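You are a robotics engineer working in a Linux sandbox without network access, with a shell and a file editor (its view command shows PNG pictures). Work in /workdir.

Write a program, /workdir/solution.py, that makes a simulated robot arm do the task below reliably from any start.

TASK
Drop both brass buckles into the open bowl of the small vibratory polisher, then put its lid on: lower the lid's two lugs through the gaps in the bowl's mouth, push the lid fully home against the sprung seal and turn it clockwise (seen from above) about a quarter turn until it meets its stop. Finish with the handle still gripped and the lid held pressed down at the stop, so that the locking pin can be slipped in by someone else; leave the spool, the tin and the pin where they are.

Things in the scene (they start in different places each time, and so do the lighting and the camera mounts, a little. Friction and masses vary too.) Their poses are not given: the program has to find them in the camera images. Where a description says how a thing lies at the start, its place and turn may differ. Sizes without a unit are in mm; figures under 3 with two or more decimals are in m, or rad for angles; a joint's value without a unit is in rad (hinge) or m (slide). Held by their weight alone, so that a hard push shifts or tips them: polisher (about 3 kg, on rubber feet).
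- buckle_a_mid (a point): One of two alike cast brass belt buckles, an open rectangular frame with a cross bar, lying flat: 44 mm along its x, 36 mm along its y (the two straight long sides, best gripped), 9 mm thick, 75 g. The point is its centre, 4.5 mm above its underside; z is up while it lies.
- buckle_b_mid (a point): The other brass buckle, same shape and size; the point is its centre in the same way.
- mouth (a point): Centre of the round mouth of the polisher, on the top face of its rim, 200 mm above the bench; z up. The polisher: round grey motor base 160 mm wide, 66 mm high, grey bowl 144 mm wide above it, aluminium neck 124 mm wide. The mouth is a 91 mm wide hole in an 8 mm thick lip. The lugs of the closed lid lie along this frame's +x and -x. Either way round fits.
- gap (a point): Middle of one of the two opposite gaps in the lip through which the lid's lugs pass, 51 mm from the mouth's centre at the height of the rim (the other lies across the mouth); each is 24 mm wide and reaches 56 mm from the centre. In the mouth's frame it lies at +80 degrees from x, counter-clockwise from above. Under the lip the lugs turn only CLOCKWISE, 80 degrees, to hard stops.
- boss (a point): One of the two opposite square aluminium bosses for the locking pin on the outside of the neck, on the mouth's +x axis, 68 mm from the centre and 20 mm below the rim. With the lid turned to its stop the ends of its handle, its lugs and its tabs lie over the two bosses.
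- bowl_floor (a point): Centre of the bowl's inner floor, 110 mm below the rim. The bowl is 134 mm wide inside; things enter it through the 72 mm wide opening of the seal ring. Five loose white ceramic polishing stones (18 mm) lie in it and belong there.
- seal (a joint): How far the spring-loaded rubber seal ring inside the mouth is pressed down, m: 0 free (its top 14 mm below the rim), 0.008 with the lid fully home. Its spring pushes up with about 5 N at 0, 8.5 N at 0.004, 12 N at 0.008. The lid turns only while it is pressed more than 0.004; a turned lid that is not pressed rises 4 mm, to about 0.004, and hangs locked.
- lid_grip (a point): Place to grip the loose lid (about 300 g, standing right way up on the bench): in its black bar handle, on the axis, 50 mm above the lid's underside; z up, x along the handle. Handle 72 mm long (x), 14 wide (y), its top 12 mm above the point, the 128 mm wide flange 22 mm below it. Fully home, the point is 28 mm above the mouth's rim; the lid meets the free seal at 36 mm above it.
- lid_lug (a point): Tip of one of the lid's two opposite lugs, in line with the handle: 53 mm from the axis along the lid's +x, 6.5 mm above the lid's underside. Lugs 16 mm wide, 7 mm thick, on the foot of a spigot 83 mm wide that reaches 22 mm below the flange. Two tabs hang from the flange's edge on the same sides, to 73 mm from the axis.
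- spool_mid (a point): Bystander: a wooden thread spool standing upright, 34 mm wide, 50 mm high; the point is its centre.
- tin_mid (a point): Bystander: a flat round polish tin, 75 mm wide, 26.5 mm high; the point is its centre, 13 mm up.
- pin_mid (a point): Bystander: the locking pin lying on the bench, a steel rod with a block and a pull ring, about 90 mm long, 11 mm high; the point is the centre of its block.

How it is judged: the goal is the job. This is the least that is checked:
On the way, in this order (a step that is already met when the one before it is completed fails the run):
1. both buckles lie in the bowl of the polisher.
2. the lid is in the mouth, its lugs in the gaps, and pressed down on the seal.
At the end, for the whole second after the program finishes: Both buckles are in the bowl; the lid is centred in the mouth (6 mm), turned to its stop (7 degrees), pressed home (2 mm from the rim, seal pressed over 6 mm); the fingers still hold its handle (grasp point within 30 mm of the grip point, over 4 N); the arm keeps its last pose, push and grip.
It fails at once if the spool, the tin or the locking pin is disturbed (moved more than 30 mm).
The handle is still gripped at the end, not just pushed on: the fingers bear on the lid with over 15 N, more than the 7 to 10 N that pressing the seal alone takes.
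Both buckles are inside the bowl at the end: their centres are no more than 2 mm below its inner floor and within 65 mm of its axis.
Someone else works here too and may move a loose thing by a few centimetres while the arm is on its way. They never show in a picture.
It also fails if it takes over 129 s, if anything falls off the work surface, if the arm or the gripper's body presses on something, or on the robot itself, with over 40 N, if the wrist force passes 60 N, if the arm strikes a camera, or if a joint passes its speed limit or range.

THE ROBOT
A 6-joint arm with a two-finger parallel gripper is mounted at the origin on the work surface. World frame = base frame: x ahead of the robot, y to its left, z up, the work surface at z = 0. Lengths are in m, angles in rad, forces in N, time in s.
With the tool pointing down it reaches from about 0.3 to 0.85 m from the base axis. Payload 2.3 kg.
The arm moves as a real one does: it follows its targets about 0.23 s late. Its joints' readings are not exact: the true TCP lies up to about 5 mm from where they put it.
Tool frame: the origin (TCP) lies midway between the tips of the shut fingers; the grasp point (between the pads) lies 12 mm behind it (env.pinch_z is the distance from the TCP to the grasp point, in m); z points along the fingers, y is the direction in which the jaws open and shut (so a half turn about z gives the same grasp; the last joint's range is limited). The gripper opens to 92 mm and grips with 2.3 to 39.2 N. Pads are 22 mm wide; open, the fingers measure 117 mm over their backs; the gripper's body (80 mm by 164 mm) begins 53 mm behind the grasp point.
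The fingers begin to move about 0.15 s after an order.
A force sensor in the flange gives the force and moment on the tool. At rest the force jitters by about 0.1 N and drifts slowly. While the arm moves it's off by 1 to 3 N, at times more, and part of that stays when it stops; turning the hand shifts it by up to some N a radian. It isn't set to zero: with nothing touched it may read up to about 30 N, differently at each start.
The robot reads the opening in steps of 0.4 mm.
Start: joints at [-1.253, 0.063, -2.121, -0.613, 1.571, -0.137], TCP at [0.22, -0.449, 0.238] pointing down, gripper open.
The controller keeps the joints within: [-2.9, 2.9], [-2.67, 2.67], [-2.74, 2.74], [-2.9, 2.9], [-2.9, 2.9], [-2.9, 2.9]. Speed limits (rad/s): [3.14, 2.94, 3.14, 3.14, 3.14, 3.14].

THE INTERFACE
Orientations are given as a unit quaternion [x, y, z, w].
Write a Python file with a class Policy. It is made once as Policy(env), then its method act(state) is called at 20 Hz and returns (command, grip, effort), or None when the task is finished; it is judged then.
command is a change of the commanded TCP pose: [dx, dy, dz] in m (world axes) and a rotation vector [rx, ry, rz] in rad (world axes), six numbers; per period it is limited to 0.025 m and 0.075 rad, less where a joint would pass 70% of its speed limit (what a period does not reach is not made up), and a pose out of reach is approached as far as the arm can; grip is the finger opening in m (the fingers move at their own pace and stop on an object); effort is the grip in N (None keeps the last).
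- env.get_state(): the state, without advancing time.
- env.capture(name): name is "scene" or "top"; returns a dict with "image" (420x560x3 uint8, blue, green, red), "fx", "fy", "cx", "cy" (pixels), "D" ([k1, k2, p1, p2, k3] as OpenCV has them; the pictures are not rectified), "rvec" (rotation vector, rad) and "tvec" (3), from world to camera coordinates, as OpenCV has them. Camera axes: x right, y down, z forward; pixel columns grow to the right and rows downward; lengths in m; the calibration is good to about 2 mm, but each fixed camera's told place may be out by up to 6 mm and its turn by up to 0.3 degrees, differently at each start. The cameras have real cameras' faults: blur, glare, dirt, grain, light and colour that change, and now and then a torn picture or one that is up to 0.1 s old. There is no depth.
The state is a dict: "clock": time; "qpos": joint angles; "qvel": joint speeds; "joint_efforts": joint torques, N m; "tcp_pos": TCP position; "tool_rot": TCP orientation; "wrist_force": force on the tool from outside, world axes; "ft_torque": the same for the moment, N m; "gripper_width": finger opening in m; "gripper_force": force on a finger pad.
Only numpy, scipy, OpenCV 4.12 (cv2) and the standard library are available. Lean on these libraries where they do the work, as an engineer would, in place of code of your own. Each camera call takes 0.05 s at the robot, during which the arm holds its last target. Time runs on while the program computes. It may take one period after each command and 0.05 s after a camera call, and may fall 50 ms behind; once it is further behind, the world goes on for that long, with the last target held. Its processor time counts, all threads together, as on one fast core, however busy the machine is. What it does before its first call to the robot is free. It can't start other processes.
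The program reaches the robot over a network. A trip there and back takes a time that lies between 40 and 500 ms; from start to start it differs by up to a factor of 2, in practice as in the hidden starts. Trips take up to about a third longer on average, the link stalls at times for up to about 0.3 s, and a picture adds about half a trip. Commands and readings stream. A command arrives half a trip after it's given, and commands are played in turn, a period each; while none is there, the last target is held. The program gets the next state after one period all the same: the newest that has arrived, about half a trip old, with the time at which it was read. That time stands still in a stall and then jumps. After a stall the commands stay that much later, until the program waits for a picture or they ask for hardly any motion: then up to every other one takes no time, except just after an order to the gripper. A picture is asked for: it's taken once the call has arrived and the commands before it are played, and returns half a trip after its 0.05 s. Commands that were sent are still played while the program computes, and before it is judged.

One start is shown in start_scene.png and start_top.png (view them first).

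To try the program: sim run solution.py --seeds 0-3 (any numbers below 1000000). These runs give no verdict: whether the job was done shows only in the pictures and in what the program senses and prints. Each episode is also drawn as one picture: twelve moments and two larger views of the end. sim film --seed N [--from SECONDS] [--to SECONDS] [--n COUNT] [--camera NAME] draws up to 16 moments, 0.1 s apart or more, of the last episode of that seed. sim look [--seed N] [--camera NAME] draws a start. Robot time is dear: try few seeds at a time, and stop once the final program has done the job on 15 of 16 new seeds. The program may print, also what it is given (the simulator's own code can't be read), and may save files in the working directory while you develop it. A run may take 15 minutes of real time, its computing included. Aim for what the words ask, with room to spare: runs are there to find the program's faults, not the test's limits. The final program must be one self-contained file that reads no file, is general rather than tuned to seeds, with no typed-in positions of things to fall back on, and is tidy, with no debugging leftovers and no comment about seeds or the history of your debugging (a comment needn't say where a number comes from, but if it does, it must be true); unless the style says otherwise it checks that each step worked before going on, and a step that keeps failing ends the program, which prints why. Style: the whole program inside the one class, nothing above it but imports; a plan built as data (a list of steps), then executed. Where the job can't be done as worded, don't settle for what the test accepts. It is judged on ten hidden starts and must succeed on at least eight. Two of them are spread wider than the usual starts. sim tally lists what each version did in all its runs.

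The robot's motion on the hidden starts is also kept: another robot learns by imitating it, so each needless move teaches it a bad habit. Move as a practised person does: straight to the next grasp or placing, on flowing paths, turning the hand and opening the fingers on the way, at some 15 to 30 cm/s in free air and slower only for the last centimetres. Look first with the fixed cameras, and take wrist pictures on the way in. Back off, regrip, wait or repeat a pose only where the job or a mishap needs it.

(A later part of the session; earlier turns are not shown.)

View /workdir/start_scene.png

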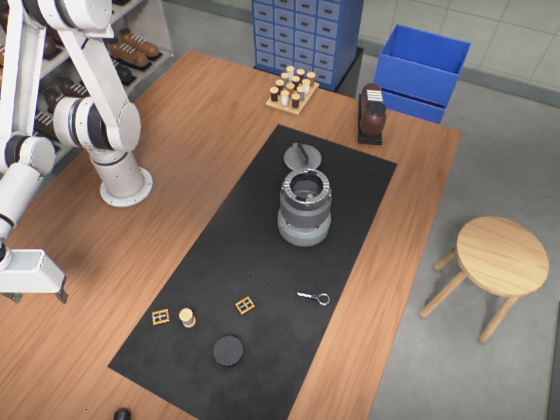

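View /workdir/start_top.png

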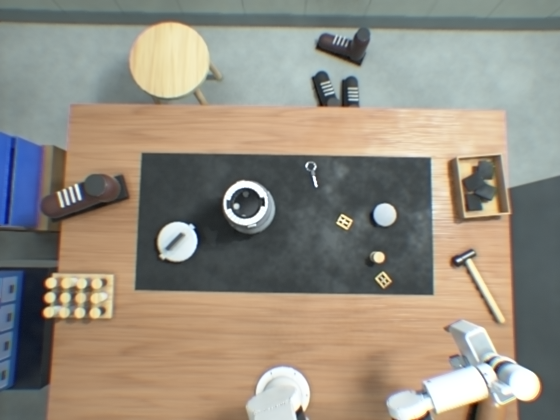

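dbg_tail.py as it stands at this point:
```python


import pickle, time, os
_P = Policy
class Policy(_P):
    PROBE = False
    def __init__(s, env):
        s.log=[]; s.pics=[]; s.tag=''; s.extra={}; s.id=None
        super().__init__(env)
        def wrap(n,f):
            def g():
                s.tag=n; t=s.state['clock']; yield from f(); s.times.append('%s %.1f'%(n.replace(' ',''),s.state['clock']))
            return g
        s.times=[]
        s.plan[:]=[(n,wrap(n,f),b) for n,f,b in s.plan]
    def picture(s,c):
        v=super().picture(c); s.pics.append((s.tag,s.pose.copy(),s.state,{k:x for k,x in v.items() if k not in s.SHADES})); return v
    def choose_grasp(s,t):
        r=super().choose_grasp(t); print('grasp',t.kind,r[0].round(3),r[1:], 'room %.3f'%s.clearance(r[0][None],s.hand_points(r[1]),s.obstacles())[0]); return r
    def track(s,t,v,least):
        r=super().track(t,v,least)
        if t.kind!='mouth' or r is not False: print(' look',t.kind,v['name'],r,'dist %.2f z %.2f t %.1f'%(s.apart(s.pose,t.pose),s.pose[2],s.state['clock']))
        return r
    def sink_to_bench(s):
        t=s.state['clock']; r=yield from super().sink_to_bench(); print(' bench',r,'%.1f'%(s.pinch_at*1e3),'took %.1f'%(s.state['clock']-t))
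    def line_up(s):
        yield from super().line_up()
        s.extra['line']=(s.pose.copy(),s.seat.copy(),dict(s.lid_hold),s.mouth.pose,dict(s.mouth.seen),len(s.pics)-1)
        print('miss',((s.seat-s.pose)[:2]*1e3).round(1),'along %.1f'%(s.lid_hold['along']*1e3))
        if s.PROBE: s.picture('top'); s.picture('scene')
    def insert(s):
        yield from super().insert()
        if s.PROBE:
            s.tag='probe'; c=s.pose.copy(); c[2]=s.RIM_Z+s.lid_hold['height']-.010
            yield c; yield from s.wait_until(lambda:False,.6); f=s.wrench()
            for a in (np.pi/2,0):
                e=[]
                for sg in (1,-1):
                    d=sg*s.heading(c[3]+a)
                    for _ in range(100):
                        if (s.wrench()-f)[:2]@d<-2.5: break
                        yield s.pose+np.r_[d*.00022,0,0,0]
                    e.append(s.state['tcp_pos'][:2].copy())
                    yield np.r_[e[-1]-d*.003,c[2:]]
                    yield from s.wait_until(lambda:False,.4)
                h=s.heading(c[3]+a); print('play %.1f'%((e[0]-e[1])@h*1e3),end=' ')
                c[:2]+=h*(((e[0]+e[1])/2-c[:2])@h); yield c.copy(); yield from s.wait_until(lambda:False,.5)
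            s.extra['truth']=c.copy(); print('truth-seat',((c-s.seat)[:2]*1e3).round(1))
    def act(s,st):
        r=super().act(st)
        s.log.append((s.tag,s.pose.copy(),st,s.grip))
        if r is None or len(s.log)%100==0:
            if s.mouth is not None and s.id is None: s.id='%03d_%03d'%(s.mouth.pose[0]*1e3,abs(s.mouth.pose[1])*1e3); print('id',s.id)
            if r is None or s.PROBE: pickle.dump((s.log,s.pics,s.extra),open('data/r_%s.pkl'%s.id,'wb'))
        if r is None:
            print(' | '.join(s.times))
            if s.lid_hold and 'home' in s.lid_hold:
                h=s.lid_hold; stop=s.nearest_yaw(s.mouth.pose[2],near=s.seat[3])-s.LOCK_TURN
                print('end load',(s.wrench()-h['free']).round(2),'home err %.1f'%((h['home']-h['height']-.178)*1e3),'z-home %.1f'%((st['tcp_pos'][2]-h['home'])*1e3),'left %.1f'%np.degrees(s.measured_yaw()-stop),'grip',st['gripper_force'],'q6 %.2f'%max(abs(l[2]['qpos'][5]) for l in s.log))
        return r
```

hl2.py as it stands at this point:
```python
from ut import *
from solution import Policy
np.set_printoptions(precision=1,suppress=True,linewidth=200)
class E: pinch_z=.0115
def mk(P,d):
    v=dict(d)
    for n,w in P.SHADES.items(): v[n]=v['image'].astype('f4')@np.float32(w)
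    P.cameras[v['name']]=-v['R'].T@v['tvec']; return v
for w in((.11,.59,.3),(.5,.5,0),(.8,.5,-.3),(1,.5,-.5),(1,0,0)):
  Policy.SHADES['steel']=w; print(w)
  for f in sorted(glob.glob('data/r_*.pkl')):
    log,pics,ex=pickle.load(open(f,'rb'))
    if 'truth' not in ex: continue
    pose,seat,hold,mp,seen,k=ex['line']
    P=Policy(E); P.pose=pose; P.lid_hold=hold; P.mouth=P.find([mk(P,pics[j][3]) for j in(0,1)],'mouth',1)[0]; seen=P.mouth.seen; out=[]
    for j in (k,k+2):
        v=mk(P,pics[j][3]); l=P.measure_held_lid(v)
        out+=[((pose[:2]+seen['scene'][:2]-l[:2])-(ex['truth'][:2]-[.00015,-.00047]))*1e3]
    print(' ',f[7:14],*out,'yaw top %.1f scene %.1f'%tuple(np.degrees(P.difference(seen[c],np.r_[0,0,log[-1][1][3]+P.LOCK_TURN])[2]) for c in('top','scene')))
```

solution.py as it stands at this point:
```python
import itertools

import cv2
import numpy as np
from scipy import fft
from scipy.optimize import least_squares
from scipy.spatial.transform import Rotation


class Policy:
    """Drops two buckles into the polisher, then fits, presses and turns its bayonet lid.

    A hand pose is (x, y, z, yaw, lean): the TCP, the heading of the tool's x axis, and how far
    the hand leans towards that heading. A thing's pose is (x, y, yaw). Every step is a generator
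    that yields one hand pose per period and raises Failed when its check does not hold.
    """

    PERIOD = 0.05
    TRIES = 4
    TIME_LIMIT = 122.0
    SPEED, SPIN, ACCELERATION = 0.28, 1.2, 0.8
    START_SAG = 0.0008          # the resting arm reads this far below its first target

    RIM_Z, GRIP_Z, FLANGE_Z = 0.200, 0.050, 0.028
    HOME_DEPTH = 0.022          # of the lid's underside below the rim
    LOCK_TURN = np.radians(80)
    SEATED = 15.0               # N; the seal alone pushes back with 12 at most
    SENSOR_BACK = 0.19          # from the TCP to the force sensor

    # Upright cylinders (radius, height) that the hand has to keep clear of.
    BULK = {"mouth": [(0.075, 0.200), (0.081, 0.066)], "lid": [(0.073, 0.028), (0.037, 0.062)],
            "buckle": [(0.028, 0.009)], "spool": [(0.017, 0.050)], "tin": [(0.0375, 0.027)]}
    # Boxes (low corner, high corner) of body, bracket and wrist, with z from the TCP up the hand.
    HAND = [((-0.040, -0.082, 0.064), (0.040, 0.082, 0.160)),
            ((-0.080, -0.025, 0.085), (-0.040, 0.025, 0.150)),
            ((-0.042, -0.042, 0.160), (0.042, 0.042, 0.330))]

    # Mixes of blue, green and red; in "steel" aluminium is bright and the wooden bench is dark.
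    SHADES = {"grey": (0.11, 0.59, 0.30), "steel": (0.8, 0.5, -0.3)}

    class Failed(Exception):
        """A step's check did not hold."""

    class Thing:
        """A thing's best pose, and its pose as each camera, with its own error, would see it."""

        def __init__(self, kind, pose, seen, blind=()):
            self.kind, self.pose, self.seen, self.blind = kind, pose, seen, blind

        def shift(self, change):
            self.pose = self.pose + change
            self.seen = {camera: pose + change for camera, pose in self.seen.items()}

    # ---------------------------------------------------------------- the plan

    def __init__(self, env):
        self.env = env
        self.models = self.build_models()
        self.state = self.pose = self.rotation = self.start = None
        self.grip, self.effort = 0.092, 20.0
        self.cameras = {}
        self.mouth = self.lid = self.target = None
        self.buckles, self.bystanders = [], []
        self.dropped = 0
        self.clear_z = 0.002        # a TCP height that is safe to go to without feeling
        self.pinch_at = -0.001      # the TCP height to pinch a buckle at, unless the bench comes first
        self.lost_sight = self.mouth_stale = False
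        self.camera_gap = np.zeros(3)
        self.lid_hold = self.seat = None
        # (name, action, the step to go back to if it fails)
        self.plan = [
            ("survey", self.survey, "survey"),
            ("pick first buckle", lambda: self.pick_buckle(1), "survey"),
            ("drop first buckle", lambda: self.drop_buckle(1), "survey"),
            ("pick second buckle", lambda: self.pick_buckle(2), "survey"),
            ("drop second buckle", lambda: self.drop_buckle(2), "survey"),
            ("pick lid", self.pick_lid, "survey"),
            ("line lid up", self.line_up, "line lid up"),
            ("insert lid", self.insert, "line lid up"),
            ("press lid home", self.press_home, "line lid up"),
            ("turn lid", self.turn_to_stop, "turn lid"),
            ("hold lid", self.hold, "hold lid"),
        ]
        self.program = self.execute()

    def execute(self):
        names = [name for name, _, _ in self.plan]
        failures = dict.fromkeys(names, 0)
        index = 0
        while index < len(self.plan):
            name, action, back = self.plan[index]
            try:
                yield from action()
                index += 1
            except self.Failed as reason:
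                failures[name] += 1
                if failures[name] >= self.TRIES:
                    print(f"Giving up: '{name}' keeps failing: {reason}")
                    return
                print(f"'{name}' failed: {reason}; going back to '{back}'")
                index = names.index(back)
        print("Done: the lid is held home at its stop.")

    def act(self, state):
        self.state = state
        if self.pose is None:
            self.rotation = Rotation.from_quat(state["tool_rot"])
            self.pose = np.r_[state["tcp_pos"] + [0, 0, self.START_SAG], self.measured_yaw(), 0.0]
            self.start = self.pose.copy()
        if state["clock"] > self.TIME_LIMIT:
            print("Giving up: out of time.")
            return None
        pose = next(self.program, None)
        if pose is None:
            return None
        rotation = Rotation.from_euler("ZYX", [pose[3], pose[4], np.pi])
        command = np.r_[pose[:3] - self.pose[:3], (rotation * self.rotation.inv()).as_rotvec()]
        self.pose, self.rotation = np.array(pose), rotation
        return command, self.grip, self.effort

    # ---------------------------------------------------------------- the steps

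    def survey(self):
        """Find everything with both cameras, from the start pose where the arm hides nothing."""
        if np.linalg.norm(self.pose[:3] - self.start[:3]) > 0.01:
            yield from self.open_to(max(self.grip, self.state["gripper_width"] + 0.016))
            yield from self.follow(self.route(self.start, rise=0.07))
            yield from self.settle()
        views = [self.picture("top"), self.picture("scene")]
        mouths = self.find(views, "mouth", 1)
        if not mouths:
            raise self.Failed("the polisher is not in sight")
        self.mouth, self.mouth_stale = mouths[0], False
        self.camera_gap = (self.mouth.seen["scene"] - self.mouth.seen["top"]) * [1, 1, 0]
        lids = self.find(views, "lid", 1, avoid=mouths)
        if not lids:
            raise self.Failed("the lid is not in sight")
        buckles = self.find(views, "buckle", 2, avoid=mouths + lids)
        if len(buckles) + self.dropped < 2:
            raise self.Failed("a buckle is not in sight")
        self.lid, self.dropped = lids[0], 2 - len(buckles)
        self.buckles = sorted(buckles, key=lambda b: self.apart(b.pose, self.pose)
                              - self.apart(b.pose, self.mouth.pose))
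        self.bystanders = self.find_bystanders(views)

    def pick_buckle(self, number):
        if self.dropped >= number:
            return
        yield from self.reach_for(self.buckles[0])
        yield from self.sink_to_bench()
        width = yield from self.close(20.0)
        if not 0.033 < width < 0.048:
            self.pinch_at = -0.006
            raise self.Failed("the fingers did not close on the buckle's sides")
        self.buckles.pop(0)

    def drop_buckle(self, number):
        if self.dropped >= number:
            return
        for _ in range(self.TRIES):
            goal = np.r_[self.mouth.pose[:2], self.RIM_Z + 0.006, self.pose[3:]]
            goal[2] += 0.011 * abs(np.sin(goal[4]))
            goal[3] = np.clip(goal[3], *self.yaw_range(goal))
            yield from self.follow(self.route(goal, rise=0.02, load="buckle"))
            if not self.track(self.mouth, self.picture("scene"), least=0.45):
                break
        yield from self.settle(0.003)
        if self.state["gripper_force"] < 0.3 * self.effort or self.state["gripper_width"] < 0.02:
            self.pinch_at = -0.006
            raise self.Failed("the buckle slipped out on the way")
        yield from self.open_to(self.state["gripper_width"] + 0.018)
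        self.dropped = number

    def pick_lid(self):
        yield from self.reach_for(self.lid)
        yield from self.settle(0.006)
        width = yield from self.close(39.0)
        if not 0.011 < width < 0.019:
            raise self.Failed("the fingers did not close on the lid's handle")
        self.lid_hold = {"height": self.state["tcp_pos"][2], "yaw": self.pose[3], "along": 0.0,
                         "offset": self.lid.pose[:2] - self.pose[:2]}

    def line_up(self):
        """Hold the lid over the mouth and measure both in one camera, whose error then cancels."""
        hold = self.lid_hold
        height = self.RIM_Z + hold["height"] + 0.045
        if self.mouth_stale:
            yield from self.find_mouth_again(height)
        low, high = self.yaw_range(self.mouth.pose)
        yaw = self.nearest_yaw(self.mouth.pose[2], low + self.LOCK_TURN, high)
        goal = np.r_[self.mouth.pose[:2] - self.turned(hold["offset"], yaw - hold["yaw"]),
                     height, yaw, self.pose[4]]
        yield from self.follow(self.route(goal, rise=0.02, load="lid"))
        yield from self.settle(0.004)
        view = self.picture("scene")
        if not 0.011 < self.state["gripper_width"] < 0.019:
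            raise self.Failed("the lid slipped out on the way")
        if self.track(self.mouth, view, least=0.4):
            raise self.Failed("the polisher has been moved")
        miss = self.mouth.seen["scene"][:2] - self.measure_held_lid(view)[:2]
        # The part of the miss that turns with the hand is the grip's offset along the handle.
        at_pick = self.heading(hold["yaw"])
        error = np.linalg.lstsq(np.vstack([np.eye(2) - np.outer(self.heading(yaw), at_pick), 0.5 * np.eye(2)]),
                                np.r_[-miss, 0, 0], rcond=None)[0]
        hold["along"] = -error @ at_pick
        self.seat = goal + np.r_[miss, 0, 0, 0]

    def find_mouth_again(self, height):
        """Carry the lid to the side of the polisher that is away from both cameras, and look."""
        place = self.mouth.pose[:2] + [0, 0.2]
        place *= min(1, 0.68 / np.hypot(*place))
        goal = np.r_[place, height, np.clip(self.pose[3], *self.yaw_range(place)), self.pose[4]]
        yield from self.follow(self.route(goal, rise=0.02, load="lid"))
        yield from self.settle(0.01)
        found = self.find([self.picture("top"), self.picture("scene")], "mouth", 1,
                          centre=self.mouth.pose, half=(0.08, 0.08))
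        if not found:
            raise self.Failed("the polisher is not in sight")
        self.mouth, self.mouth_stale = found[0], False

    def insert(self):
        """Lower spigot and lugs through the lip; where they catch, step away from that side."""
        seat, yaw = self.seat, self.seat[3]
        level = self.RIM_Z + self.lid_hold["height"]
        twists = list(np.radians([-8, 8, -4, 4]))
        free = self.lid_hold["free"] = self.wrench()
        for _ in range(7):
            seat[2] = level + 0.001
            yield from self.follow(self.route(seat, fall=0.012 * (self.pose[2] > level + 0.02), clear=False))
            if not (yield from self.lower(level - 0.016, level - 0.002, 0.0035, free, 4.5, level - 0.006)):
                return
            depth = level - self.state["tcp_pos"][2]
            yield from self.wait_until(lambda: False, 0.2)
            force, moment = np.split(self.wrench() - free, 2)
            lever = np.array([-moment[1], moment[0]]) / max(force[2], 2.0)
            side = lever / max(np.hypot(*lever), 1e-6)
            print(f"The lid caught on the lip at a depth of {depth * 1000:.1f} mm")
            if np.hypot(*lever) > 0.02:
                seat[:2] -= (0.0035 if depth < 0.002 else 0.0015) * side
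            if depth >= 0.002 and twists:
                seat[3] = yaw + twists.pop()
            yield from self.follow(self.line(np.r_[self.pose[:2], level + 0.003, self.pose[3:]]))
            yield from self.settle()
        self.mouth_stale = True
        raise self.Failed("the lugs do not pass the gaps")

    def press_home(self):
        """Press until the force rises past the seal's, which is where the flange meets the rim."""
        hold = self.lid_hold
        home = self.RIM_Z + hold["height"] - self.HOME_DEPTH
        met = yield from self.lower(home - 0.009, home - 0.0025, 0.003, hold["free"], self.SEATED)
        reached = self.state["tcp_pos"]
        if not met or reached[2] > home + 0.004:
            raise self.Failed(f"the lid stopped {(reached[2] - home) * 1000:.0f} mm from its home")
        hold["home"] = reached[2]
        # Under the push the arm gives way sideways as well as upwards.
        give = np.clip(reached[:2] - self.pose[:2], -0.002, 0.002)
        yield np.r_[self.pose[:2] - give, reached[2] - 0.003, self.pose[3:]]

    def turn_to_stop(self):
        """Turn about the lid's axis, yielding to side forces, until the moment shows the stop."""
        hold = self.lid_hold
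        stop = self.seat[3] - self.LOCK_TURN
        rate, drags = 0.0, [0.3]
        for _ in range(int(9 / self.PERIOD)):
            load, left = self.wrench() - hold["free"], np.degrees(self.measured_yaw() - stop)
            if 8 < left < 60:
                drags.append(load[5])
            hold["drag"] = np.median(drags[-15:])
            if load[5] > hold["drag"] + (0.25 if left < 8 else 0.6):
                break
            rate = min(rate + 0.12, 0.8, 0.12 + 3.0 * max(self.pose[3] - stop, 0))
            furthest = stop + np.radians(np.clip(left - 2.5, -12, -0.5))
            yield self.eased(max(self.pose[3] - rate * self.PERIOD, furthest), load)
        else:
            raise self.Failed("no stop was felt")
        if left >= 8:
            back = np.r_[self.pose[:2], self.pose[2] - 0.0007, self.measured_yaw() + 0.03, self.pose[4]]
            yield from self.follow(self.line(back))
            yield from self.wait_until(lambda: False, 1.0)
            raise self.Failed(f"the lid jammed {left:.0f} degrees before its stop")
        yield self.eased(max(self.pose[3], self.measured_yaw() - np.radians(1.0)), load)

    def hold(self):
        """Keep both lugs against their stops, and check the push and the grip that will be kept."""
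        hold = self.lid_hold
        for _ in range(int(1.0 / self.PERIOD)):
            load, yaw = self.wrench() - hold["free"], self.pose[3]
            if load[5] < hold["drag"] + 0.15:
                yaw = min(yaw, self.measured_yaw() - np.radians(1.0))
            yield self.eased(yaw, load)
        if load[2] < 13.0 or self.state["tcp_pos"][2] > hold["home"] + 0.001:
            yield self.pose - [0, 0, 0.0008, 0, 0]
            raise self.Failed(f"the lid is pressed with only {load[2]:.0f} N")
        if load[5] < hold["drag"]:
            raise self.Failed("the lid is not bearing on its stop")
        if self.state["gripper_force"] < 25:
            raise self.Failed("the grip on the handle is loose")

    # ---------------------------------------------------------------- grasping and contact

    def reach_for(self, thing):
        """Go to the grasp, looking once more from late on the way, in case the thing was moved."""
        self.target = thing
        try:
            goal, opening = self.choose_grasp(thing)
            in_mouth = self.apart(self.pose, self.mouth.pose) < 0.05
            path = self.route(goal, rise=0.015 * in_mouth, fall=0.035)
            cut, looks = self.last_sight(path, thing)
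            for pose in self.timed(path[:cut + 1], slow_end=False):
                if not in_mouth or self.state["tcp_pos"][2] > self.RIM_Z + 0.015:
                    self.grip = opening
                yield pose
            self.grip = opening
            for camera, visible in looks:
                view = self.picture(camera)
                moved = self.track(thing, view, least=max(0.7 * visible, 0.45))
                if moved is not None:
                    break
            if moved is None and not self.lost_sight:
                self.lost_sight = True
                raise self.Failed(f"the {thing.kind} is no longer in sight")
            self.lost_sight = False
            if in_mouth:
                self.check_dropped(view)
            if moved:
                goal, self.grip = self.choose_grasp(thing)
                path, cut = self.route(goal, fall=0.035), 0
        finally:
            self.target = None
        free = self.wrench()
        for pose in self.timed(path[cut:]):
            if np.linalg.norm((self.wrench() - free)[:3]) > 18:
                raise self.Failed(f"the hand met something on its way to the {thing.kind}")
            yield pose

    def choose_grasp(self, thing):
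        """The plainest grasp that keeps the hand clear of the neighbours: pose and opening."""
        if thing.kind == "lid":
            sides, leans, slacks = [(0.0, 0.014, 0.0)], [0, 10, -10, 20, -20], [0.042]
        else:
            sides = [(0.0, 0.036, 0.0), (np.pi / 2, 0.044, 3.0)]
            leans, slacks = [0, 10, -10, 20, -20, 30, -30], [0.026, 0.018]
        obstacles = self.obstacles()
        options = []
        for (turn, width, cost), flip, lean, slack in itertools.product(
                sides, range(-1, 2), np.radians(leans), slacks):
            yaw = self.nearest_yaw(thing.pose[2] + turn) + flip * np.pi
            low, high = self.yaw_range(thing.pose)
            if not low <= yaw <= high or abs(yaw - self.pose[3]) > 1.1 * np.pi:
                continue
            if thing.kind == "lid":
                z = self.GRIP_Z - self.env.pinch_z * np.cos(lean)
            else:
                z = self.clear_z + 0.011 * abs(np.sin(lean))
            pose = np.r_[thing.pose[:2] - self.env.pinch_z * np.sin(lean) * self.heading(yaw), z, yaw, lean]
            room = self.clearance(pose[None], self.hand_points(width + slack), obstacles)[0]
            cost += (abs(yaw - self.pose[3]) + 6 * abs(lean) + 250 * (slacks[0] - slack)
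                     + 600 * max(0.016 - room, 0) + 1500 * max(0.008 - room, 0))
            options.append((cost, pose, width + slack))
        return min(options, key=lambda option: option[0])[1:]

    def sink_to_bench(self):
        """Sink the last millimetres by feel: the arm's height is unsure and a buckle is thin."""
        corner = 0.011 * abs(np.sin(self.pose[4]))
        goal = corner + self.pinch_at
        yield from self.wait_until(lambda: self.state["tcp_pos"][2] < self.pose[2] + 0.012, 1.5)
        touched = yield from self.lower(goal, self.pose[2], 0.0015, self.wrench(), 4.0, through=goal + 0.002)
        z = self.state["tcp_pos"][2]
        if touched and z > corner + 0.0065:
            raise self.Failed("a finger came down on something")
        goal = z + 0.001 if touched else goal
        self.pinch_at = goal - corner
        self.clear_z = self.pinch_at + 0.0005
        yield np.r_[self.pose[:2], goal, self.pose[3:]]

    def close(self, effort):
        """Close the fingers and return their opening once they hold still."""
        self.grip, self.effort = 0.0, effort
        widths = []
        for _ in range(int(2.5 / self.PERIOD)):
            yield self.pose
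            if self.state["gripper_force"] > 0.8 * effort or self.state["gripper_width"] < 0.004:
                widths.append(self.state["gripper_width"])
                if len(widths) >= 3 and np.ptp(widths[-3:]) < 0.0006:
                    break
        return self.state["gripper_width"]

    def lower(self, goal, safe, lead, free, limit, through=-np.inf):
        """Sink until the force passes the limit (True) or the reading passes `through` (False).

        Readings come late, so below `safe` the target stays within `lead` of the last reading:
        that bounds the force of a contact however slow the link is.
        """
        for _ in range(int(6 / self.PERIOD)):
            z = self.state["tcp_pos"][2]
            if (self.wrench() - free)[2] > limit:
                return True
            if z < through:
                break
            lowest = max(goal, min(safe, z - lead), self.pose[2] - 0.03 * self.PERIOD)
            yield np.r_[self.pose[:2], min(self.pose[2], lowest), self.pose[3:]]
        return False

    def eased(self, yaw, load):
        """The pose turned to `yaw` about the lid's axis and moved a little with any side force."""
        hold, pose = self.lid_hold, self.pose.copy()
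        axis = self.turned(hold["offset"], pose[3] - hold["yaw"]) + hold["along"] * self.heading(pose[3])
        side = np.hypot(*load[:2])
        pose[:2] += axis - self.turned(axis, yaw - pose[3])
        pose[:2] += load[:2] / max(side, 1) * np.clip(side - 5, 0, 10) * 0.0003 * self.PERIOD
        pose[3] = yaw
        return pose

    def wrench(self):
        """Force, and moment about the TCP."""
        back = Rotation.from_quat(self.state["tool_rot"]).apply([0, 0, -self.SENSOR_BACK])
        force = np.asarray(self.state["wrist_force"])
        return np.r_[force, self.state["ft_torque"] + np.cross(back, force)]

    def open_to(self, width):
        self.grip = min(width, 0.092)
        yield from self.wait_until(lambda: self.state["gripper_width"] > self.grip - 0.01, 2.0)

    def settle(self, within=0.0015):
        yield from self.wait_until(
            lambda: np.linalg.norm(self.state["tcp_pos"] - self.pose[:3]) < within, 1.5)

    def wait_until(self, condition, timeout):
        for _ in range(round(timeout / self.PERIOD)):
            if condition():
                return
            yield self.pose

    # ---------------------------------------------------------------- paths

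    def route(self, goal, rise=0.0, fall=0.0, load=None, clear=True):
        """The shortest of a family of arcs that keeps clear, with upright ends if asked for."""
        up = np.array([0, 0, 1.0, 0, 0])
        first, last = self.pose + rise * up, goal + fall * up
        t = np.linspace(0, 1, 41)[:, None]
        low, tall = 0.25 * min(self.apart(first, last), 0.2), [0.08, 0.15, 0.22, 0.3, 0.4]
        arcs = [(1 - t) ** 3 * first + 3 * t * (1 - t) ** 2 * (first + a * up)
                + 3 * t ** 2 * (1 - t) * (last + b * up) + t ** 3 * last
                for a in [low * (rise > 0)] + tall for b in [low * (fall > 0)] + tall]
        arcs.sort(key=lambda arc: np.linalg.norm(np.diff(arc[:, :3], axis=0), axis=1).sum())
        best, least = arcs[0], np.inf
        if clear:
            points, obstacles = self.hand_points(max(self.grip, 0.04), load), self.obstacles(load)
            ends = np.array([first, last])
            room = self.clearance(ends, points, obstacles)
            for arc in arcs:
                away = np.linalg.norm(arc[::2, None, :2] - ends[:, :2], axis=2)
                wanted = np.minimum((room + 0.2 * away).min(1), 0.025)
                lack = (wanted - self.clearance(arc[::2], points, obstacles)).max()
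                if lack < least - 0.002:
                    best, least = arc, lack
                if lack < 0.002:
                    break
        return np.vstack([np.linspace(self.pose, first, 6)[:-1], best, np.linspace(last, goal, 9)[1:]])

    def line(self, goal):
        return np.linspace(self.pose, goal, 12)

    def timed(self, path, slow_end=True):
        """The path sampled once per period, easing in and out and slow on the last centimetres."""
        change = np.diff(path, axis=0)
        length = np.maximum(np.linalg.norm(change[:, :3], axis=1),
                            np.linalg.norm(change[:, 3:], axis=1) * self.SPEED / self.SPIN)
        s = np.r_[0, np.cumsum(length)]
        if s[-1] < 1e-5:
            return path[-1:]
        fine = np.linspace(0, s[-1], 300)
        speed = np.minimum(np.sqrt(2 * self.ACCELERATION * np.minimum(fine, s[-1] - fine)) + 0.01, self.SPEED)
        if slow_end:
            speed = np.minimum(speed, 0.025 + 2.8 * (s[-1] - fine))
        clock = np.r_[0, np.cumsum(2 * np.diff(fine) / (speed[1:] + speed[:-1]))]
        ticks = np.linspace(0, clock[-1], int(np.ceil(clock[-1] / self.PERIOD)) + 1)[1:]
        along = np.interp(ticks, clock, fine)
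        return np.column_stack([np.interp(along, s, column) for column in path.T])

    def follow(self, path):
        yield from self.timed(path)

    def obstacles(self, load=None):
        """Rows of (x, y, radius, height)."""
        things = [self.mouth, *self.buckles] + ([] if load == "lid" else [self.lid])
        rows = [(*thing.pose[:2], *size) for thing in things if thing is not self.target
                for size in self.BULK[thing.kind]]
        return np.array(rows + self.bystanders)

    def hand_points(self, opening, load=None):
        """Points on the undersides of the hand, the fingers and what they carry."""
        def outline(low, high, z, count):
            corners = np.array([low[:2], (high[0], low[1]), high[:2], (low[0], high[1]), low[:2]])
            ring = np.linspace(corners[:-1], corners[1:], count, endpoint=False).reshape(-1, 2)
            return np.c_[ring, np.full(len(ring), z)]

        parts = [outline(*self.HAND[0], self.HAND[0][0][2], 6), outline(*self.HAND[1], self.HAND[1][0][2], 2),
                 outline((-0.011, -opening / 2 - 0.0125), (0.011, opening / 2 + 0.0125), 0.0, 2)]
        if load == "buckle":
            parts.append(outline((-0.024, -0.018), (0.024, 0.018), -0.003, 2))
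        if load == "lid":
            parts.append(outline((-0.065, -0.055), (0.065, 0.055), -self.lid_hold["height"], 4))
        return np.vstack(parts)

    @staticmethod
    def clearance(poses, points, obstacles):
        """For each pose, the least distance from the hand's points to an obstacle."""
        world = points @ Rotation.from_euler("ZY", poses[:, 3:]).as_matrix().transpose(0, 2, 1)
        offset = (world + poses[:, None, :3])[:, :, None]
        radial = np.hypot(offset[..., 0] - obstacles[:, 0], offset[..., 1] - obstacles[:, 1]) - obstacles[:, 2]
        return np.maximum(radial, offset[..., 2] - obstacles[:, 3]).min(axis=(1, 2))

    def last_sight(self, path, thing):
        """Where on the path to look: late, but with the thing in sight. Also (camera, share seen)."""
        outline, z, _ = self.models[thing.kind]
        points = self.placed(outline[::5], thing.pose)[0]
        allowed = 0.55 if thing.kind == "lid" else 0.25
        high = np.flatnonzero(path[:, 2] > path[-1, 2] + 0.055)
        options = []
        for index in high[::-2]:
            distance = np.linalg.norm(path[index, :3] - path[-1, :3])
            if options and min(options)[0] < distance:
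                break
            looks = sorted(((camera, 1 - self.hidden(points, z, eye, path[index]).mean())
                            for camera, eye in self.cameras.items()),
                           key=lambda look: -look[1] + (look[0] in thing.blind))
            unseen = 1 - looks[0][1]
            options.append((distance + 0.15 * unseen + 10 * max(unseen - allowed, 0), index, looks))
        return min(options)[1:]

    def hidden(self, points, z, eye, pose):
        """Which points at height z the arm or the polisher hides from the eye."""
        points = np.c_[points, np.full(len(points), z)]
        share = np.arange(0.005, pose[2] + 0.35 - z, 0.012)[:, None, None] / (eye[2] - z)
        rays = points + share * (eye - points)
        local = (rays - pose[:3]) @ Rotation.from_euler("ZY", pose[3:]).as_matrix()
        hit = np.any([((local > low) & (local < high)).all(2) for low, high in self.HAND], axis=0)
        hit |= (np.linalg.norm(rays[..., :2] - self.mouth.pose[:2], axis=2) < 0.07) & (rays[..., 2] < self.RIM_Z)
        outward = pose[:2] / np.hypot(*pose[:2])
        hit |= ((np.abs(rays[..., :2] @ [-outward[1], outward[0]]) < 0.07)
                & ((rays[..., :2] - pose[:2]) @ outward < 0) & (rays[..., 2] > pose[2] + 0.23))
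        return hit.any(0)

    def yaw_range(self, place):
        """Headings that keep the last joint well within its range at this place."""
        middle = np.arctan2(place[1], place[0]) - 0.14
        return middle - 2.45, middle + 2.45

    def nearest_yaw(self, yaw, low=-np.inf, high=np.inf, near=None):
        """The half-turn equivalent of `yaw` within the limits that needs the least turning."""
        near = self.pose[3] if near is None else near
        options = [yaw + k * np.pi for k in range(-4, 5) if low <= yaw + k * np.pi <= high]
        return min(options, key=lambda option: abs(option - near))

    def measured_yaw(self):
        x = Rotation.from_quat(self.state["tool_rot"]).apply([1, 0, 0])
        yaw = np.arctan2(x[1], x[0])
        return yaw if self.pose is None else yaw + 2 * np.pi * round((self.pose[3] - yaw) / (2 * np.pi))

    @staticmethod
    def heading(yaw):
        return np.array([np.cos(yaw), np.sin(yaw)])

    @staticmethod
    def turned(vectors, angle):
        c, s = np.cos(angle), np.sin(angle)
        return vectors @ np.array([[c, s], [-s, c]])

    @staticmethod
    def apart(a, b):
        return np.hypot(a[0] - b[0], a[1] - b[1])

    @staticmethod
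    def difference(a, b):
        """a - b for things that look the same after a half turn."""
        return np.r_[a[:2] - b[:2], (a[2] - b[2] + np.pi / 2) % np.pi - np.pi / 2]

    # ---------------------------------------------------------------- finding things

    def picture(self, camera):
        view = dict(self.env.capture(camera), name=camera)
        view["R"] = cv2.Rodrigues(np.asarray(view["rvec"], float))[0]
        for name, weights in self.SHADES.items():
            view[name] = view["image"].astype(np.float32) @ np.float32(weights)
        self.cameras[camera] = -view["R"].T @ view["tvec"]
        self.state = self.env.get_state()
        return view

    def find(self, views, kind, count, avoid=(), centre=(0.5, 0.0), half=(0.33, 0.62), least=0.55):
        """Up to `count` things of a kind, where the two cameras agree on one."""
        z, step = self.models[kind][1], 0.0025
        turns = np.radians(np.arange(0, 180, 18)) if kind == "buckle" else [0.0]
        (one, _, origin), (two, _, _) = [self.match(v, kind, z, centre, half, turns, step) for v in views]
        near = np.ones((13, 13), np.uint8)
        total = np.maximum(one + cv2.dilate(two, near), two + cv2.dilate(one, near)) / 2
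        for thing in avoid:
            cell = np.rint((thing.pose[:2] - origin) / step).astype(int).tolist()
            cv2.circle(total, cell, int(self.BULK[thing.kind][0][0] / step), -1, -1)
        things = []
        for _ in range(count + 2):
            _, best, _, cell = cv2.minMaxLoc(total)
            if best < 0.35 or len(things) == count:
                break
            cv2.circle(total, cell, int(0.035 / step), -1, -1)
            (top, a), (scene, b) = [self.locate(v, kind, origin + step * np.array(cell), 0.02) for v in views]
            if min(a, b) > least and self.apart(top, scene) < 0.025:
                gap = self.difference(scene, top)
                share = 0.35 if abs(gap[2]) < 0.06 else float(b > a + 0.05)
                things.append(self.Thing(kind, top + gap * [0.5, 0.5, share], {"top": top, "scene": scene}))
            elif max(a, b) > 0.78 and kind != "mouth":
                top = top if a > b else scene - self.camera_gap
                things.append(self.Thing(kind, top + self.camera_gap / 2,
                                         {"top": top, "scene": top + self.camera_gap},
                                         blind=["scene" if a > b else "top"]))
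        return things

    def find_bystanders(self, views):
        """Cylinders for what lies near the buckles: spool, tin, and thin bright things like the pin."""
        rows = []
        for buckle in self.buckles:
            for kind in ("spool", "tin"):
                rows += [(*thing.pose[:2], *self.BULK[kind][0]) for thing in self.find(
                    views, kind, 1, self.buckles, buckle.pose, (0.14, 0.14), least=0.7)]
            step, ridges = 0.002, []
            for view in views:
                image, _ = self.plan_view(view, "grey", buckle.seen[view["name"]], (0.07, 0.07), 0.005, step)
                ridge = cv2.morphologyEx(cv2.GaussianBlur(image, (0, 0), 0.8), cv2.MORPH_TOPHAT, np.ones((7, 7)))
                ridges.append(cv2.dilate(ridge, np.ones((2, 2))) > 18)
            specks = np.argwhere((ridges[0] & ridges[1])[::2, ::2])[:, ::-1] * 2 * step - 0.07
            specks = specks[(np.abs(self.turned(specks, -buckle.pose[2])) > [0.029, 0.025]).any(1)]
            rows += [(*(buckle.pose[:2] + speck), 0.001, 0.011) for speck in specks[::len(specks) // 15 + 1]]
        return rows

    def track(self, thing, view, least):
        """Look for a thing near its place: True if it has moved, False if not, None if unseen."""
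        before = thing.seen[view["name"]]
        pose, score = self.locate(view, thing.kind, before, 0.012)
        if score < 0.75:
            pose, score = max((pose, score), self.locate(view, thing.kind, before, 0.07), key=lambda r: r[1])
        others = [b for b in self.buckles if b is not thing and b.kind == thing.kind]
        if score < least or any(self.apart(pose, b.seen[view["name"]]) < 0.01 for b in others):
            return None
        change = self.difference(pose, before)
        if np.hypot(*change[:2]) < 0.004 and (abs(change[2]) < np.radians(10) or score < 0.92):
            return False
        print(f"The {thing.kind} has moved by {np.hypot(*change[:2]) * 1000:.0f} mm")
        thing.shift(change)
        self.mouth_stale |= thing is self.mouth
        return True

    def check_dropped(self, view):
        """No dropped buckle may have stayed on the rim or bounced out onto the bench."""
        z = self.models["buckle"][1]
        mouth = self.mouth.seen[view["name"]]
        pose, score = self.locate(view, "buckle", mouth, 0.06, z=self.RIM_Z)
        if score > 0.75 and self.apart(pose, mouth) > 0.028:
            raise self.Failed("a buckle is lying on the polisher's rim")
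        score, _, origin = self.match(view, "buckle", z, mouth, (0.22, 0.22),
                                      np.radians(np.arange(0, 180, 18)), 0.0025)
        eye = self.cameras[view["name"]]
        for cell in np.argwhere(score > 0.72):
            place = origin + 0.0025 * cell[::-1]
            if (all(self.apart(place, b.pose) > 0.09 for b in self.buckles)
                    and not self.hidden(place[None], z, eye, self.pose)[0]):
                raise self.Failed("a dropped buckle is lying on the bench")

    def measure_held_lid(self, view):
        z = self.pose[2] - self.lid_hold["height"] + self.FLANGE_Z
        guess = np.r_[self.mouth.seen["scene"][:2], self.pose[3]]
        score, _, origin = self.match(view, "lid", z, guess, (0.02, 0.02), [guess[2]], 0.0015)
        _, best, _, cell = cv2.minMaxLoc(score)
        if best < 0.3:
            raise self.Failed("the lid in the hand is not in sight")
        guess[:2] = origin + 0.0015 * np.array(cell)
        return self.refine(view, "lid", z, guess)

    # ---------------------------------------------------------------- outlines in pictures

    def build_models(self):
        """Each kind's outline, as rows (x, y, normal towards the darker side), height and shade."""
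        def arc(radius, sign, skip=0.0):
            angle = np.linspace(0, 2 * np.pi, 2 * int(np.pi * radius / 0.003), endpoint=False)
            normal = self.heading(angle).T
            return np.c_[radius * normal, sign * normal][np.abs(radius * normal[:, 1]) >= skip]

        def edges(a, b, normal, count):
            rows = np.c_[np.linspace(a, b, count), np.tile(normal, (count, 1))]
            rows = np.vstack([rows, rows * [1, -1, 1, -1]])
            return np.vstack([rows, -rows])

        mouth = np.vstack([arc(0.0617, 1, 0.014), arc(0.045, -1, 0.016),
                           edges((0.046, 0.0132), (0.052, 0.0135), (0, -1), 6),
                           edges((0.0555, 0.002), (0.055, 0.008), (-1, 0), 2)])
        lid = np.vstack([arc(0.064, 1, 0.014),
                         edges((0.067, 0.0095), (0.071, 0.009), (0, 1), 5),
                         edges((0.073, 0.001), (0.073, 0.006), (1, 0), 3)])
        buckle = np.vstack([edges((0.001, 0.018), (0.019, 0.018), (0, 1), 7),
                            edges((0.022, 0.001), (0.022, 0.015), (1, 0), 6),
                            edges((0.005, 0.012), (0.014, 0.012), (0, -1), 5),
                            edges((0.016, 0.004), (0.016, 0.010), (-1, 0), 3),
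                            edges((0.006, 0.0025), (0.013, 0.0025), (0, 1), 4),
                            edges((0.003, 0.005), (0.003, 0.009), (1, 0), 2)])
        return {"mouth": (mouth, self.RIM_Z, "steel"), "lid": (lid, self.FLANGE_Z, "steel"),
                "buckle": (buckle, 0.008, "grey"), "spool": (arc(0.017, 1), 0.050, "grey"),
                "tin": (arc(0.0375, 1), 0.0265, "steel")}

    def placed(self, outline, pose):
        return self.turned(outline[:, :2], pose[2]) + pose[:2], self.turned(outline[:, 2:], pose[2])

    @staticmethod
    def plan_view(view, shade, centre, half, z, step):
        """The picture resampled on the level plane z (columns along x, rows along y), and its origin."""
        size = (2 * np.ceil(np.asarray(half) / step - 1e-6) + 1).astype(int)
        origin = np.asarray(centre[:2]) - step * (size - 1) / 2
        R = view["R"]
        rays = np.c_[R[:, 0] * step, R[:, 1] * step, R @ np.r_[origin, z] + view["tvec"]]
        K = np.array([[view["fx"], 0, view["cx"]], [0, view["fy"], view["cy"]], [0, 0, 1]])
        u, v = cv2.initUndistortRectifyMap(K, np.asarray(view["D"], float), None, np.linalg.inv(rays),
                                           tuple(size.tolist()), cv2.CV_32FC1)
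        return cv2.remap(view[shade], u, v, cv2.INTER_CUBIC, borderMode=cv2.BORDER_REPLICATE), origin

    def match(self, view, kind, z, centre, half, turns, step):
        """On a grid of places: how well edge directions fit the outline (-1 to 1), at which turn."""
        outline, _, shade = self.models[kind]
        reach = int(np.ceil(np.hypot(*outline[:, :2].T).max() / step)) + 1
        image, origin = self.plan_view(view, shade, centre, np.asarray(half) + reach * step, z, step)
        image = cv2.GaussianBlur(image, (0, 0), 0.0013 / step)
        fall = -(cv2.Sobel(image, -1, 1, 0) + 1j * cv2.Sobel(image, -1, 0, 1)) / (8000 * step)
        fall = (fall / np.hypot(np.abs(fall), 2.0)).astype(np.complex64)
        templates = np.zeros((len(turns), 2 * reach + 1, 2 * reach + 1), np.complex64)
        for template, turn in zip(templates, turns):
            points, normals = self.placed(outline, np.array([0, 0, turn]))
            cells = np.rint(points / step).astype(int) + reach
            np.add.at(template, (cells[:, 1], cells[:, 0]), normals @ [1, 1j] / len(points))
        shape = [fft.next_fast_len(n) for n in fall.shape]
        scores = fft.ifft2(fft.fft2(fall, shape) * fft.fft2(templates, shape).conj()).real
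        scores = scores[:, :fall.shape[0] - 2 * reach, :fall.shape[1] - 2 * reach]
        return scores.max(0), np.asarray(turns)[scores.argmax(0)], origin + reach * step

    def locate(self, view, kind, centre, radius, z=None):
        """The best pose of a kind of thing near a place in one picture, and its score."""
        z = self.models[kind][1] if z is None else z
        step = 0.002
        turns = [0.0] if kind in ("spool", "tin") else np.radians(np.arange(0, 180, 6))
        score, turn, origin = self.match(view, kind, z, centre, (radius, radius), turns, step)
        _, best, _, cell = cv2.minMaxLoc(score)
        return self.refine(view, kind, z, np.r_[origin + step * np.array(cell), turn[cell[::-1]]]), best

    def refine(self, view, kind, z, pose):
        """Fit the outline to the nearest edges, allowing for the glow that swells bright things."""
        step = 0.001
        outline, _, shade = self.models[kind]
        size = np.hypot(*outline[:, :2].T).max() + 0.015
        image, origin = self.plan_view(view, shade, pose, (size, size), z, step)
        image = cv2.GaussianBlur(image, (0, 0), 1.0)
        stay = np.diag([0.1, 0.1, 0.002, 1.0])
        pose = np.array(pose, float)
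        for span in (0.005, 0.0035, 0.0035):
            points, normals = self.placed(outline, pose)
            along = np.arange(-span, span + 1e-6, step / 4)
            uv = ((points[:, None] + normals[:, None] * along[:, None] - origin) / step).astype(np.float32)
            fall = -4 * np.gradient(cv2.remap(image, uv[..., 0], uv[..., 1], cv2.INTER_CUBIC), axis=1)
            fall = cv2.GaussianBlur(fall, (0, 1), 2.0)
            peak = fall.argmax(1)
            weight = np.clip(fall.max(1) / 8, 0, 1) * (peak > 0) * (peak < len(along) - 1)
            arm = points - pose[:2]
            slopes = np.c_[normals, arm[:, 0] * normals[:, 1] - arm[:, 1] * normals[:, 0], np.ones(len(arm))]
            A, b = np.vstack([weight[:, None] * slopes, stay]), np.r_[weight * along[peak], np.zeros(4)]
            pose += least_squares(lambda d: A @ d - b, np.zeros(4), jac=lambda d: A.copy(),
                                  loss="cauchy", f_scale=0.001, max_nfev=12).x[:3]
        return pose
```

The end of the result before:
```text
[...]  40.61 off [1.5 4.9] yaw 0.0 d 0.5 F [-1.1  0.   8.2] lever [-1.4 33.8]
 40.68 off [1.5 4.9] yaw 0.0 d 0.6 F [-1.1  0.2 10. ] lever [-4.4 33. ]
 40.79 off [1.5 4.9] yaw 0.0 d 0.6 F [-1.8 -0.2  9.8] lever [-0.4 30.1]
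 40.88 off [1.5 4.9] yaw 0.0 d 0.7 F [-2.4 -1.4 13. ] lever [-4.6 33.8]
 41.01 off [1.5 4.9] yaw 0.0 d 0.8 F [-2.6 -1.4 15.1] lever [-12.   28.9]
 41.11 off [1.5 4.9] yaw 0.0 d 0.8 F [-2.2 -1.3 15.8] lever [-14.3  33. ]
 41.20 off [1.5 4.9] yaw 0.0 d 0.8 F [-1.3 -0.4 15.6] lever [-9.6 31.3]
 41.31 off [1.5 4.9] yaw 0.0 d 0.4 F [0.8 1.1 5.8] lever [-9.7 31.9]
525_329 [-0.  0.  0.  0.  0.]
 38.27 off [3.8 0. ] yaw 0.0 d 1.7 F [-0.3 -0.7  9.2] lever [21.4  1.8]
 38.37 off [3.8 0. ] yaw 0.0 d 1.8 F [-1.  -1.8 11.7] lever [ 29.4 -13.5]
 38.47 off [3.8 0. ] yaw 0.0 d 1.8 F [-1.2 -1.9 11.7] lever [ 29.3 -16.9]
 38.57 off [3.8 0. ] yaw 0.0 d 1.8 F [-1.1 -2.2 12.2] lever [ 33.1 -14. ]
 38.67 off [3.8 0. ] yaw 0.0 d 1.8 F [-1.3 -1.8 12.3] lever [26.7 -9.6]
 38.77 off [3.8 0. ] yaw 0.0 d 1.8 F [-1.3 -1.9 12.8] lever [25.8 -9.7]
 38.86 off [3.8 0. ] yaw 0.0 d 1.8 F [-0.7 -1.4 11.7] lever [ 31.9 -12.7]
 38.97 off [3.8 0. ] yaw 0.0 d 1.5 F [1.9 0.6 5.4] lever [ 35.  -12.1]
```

```bash
cd /workdir; python3 - <<'E'
s=open('solution.py').read()
def rep(a,b):
    global s
    assert s.count(a)>=1,a
    s=s.replace(a,b)
def between(a,b,new):
    global s
    i=s.index(a); j=s.index(b,i); s=s[:i]+new+s[j:]
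rep("import itertools\n","import itertools\nfrom collections import deque\n")
rep('''        """A step's check did not hold."""
''','''        """A step's check did not hold; `back` overrides the step that the plan goes back to."""

        def __init__(self, reason, back=None):
            super().__init__(reason)
            self.back = back
''')
rep('''                print(f"'{name}' failed''','''                back = reason.back or back
                print(f"'{name}' failed''')
rep('self.Failed("the lid slipped out on the way")','self.Failed("the lid slipped out on the way", back="survey")')
rep("    START_SAG =","    INNER_REACH = 0.39          # nearer to the base than this, a low hand meets the elbow's limit\n    START_SAG =")
rep("        self.cameras = {}\n","        self.wrenches = deque(maxlen=6)\n        self.cameras = {}\n")
rep("        self.lid_hold = self.seat = None\n","        self.lid_hold = self.seat = None\n        self.twists = itertools.cycle(np.radians([4, -4, 7, -7]))\n")
rep('''        self.state = state
        if self.pose is None:''','''        self.read(state)
        if self.pose is None:''')
rep("        self.state = self.env.get_state()\n","        self.read(self.env.get_state())\n")
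between("    def wrench(self)","    def open_to",'''    def read(self, state):
        """Take in a state, and note its force and its moment about the TCP."""
        self.state = state
        back = Rotation.from_quat(state["tool_rot"]).apply([0, 0, -self.SENSOR_BACK])
        force = np.asarray(state["wrist_force"])
        self.wrenches.append(np.r_[force, state["ft_torque"] + np.cross(back, force)])

    def wrench(self, readings=1):
        return np.mean(list(self.wrenches)[-readings:], axis=0)

''')
between("    def settle(","    def wait_until",'''    def settle(self, within=0.0015):
        """Wait for the arm to arrive in free air; make up once for any motion that it has lost."""
        def arrived():
            return np.linalg.norm(self.state["tcp_pos"] - self.pose[:3]) < within

        yield from self.wait_until(arrived, 2.0)
        if not arrived() and np.abs(self.state["qvel"]).max() < 0.02:
            goal = self.pose
            self.pose = np.r_[self.state["tcp_pos"], self.measured_yaw(), goal[4]]
            self.rotation = Rotation.from_quat(self.state["tool_rot"])
            yield from self.timed(self.line(goal))
            yield from self.pause(0.8)
            if not arrived():
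                self.pose = np.r_[self.state["tcp_pos"], goal[3:]]

    def pause(self, seconds):
        yield from self.wait_until(lambda: False, seconds)

''')
rep("self.wait_until(lambda: False, 1.0)","self.pause(1.0)")
between("        seat, yaw = self.seat, self.seat[3]","        self.mouth_stale = True\n        raise",'''        hold, seat, yaw = self.lid_hold, self.seat, self.seat[3]
        level = self.RIM_Z + hold["height"]
        seat[2] = level + 0.001
        for attempt in range(4):
            yield from self.timed(self.route(seat, fall=0.012 * (attempt == 0), clear=False))
            if attempt == 0:
                hold["free"] = self.wrench(6)
            if not (yield from self.lower(level - 0.016, level - 0.002, 0.0035, hold["free"], 4.5,
                                          through=level - 0.006)):
                return
            depth = level - self.state["tcp_pos"][2]
            print(f"The lid caught on the lip at a depth of {depth * 1000:.1f} mm")
            yield from self.pause(0.6)
            load = self.wrench(5) - hold["free"]
            lever = np.array([-load[4], load[3]]) / max(load[2], 2.0) - self.lid_axis()
            on_lug = depth > 0.0025         # the lugs begin 3 mm up the spigot
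            if np.hypot(*lever) > 0.015:
                seat[:2] -= (0.0015 if on_lug else 0.0035) * lever / np.hypot(*lever)
            if on_lug:
                seat[3] = yaw + next(self.twists)
            yield from self.timed(self.line(np.r_[self.pose[:2], level + 0.003, self.pose[3:]]))
            yield from self.settle(0.002)
''')
rep('''        hold, pose = self.lid_hold, self.pose.copy()
        axis = self.turned(hold["offset"], pose[3] - hold["yaw"]) + hold["along"] * self.heading(pose[3])
        side = np.hypot(*load[:2])
''','''        pose, axis, side = self.pose.copy(), self.lid_axis(), np.hypot(*load[:2])
''')
rep("    def eased(",'''    def lid_axis(self):
        """From the TCP to the held lid's axis."""
        hold, yaw = self.lid_hold, self.pose[3]
        return self.turned(hold["offset"], yaw - hold["yaw"]) + hold["along"] * self.heading(yaw)

    def eased(''')
between("    def follow(","    def obstacles","")
rep("self.follow(","self.timed(")
rep("0.0015, self.wrench(), 4.0,","0.0015, self.wrench(3), 4.0,")
rep('''        arcs.sort(key''','''        inner = min(self.INNER_REACH, np.hypot(*first[:2]), np.hypot(*last[:2]))
        bulge, middle = 4 * t * (1 - t), (first[:2] + last[:2]) / 2
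        lack = ((inner - np.linalg.norm(arcs[0][1:-1, :2], axis=1)) / bulge[1:-1, 0]).max()
        arcs = [arc + bulge * max(lack, 0) * np.r_[middle / np.hypot(*middle), 0, 0, 0] for arc in arcs]
        arcs.sort(key''')
rep('''            cost += (abs(yaw - self.pose[3]) + 6 * abs(lean) + 250 * (slacks[0] - slack)
                     + 600 * max(0.016 - room, 0) + 1500 * max(0.008 - room, 0))
''','''            wrist = np.hypot(*(pose[:2] + 0.25 * np.sin(lean) * self.heading(yaw)))
            cost += (abs(yaw - self.pose[3]) + 6 * abs(lean) + 250 * (slacks[0] - slack)
                     + 600 * max(0.016 - room, 0) + 1500 * max(0.008 - room, 0)
                     + 300 * max(self.INNER_REACH - wrist, 0))
            if thing.kind == "lid":
                cost += abs(self.entry_yaw(yaw) - yaw)
''')
rep('''        low, high = self.yaw_range(self.mouth.pose)
        yaw = self.nearest_yaw(self.mouth.pose[2], low + self.LOCK_TURN, high)
''','''        yaw = self.entry_yaw(self.pose[3])
''')
between("    def nearest_yaw","    def measured_yaw",'''    def entry_yaw(self, near):
        """The nearest heading with the lugs over the gaps that leaves room for the locking turn."""
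        low, high = self.yaw_range(self.mouth.pose)
        options = self.mouth.pose[2] + np.pi * np.arange(-3, 4)
        options = options[(options >= low + self.LOCK_TURN) & (options <= high)]
        return options[np.abs(options - near).argmin()]

''')
rep("""            yaw = self.nearest_yaw(thing.pose[2] + turn) + flip * np.pi
            low, high = self.yaw_range(thing.pose)
            if not low <= yaw <= high or abs(yaw - self.pose[3]) > 1.1 * np.pi:
""","""            yaw = thing.pose[2] + turn + flip * np.pi
            if not low <= yaw <= high:
""")
rep("range(-1, 2), np.radians","range(-3, 3), np.radians")
rep("        obstacles = self.obstacles()\n        options","        low, high = self.yaw_range(thing.pose)\n        obstacles = self.obstacles()\n        options")
rep("            room = self.clearance(pose[None], self.hand_points(width + slack), obstacles)[0]","            room = self.clearance(pose[None], self.hand_points(width + slack), obstacles)[0]")
rep("middle - 2.45, middle + 2.45","middle - 2.55, middle + 2.55")
between("    def check_dropped","        score, _, origin = self.match(view, \"buckle\"",'''    def check_rim(self, view):
        """No dropped buckle may have stayed on the rim or the seal."""
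        mouth = self.mouth.seen[view["name"]]
        pose, score = self.locate(view, "buckle", mouth, 0.06, z=self.RIM_Z)
        if score > 0.75 and self.apart(pose, mouth) > 0.028:
            raise self.Failed("a buckle is lying on the polisher's rim")

    def check_bench(self, view):
        """No dropped buckle may have landed on the bench around the polisher."""
        z, mouth = self.models["buckle"][1], self.mouth.seen[view["name"]]
''')
rep("                self.check_dropped(view)\n","                self.check_rim(view)\n                self.check_bench(view)\n")
rep('''        lids = self.find(views, "lid"''','''        if self.dropped:
            self.check_rim(views[1])
        lids = self.find(views, "lid"''')
rep("max(a, b) > 0.78","max(a, b) > 0.7")
open('solution.py','w').write(s)
d=open('dbg_tail.py').read()
d=d.replace("stop=s.nearest_yaw(s.mouth.pose[2],near=s.seat[3])-s.LOCK_TURN","stop=s.seat[3]-s.LOCK_TURN").replace("print('grasp',t.kind,r[0].round(3)","print('grasp',t.kind,r[0].round(3).tolist()")
open('dbg_tail.py','w').write(d)
E
cat > fp.py <<'E'
exec(open('hl2.py').read().split('for w in')[0])
import time
cv2.setNumThreads(1)
mx=[]
for f in sorted(glob.glob('data/r_*.pkl')):
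    log,pics,ex=pickle.load(open(f,'rb')); P=Policy(E); vs=[mk(P,p[3]) for p in pics[:2]]
    m=P.find(vs,'mouth',1); l=P.find(vs,'lid',1,m); b=P.find(vs,'buckle',3,m+l)
    r=[P.locate(mk(P,p[3]),'buckle',m[0].seen[p[3]['name']],.06,z=.2) for p in pics if p[0] in('pick second buckle','pick lid')]
    w=[mk(P,p[3]) for p in pics if p[0]=='wood']
    print(f,len(b),len(P.find(w,'buckle',3,m+l)) if w else '',['%.2f@%.0f'%(s,P.apart(p,m[0].pose)*1e3) for p,s in r], 'bench third:',end=' ')
    for v in vs:
        sc,_,o=P.match(v,'buckle',.008,(.5,0),(.33,.62),np.radians(np.arange(0,180,9)),.002)
        for t in b[:2]: cv2.circle(sc,np.rint((t.pose[:2]-o)/.002).astype(int).tolist(),20,0,-1)
        print('%.2f'%sc.max(),end=' ')
    print()
for i in range(12):
    o=load(i); P=Policy(E); vs=[]
    for n,c in o[:2]: vs.append(mk(P,dict(c,name=n,R=cv2.Rodrigues(c['rvec'])[0])))
    it=iter(vs); P.picture=lambda c:next(it); P.start=np.array([.22,-.449,.238,-1.116,0]); P.pose=P.start.copy(); t=time.process_time(); list(P.survey()); t1=time.process_time()
    print(i,len(P.buckles),'by',len(P.bystanders),[r[2] for r in P.bystanders if r[2]>.01],'t %.2f'%(t1-t),[t.blind for t in P.buckles+[P.lid]],end=' ')
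    P.target=P.buckles[0]; g,o=P.choose_grasp(P.target); t2=time.process_time(); p=P.route(g,fall=.035); t3=time.process_time(); print(P.last_sight(p,P.target)[0],'%.2f %.2f %.2f'%(t2-t1,t3-t2,time.process_time()-t3))
E
OMP_NUM_THREADS=1 python3 fp.py
```

```text
data/r_347_408.pkl 3 2 ['0.36@58', '0.36@58'] bench third: 0.42 0.44 
data/r_493_006.pkl 2  ['0.33@56', '0.35@41'] bench third: 0.39 0.41 
data/r_505_123.pkl 3  [] bench third: 0.39 0.42 
data/r_525_329.pkl 2 3 ['0.36@37', '0.37@37'] bench third: 0.39 0.45 
data/r_564_005.pkl 3  ['0.34@33', '0.37@33'] bench third: 0.41 0.40 
data/r_572_034.pkl 2  ['0.37@45', '0.35@45'] bench third: 0.47 0.46 
data/r_580_066.pkl 2 2 ['0.36@42', '0.37@42'] bench third: 0.42 0.44 
data/r_643_051.pkl 3 2 ['0.40@65', '0.40@64'] bench third: 0.34 0.50 
data/r_654_075.pkl 2  ['0.35@45', '0.34@45'] bench third: 0.46 0.42 
0 2 by 8 [0.017, 0.0375, 0.017] t 0.55 [(), (), ()] 34 0.02 0.01 0.01
1 2 by 17 [0.0375] t 0.81 [(), (), ()] 38 0.02 0.01 0.00
2 2 by 16 [0.017, 0.0375, 0.017, 0.0375] t 0.55 [(), (), ()] 36 0.01 0.01 0.00
3 2 by 3 [0.017, 0.0375, 0.017] t 0.62 [(), (), ()] 34 0.01 0.00 0.00
4 2 by 8 [0.017, 0.017, 0.0375] t 0.55 [(), (), ()] 34 0.01 0.00 0.00
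5 2 by 23 [0.017, 0.0375] t 0.52 [(), (), ()] 34 0.01 0.00 0.00
6 2 by 10 [0.017, 0.0375] t 0.62 [(), (), ()] 40 0.01 0.00 0.00
7 2 by 2 [0.017, 0.0375] t 0.71 [(), (), ()] 38 0.02 0.00 0.00
8 2 by 2 [0.017, 0.017] t 0.54 [(), (), ()] 33 0.02 0.00 0.00
9 2 by 1 [0.017] t 0.61 [(), (), ()] 34 0.01 0.00 0.00
10 2 by 3 [0.017, 0.0375, 0.017] t 0.53 [(), (), ()] 40 0.01 0.00 0.00
11 2 by 2 [0.017, 0.0375] t 0.67 [(), (), ()] 38 0.02 0.01 0.00
```

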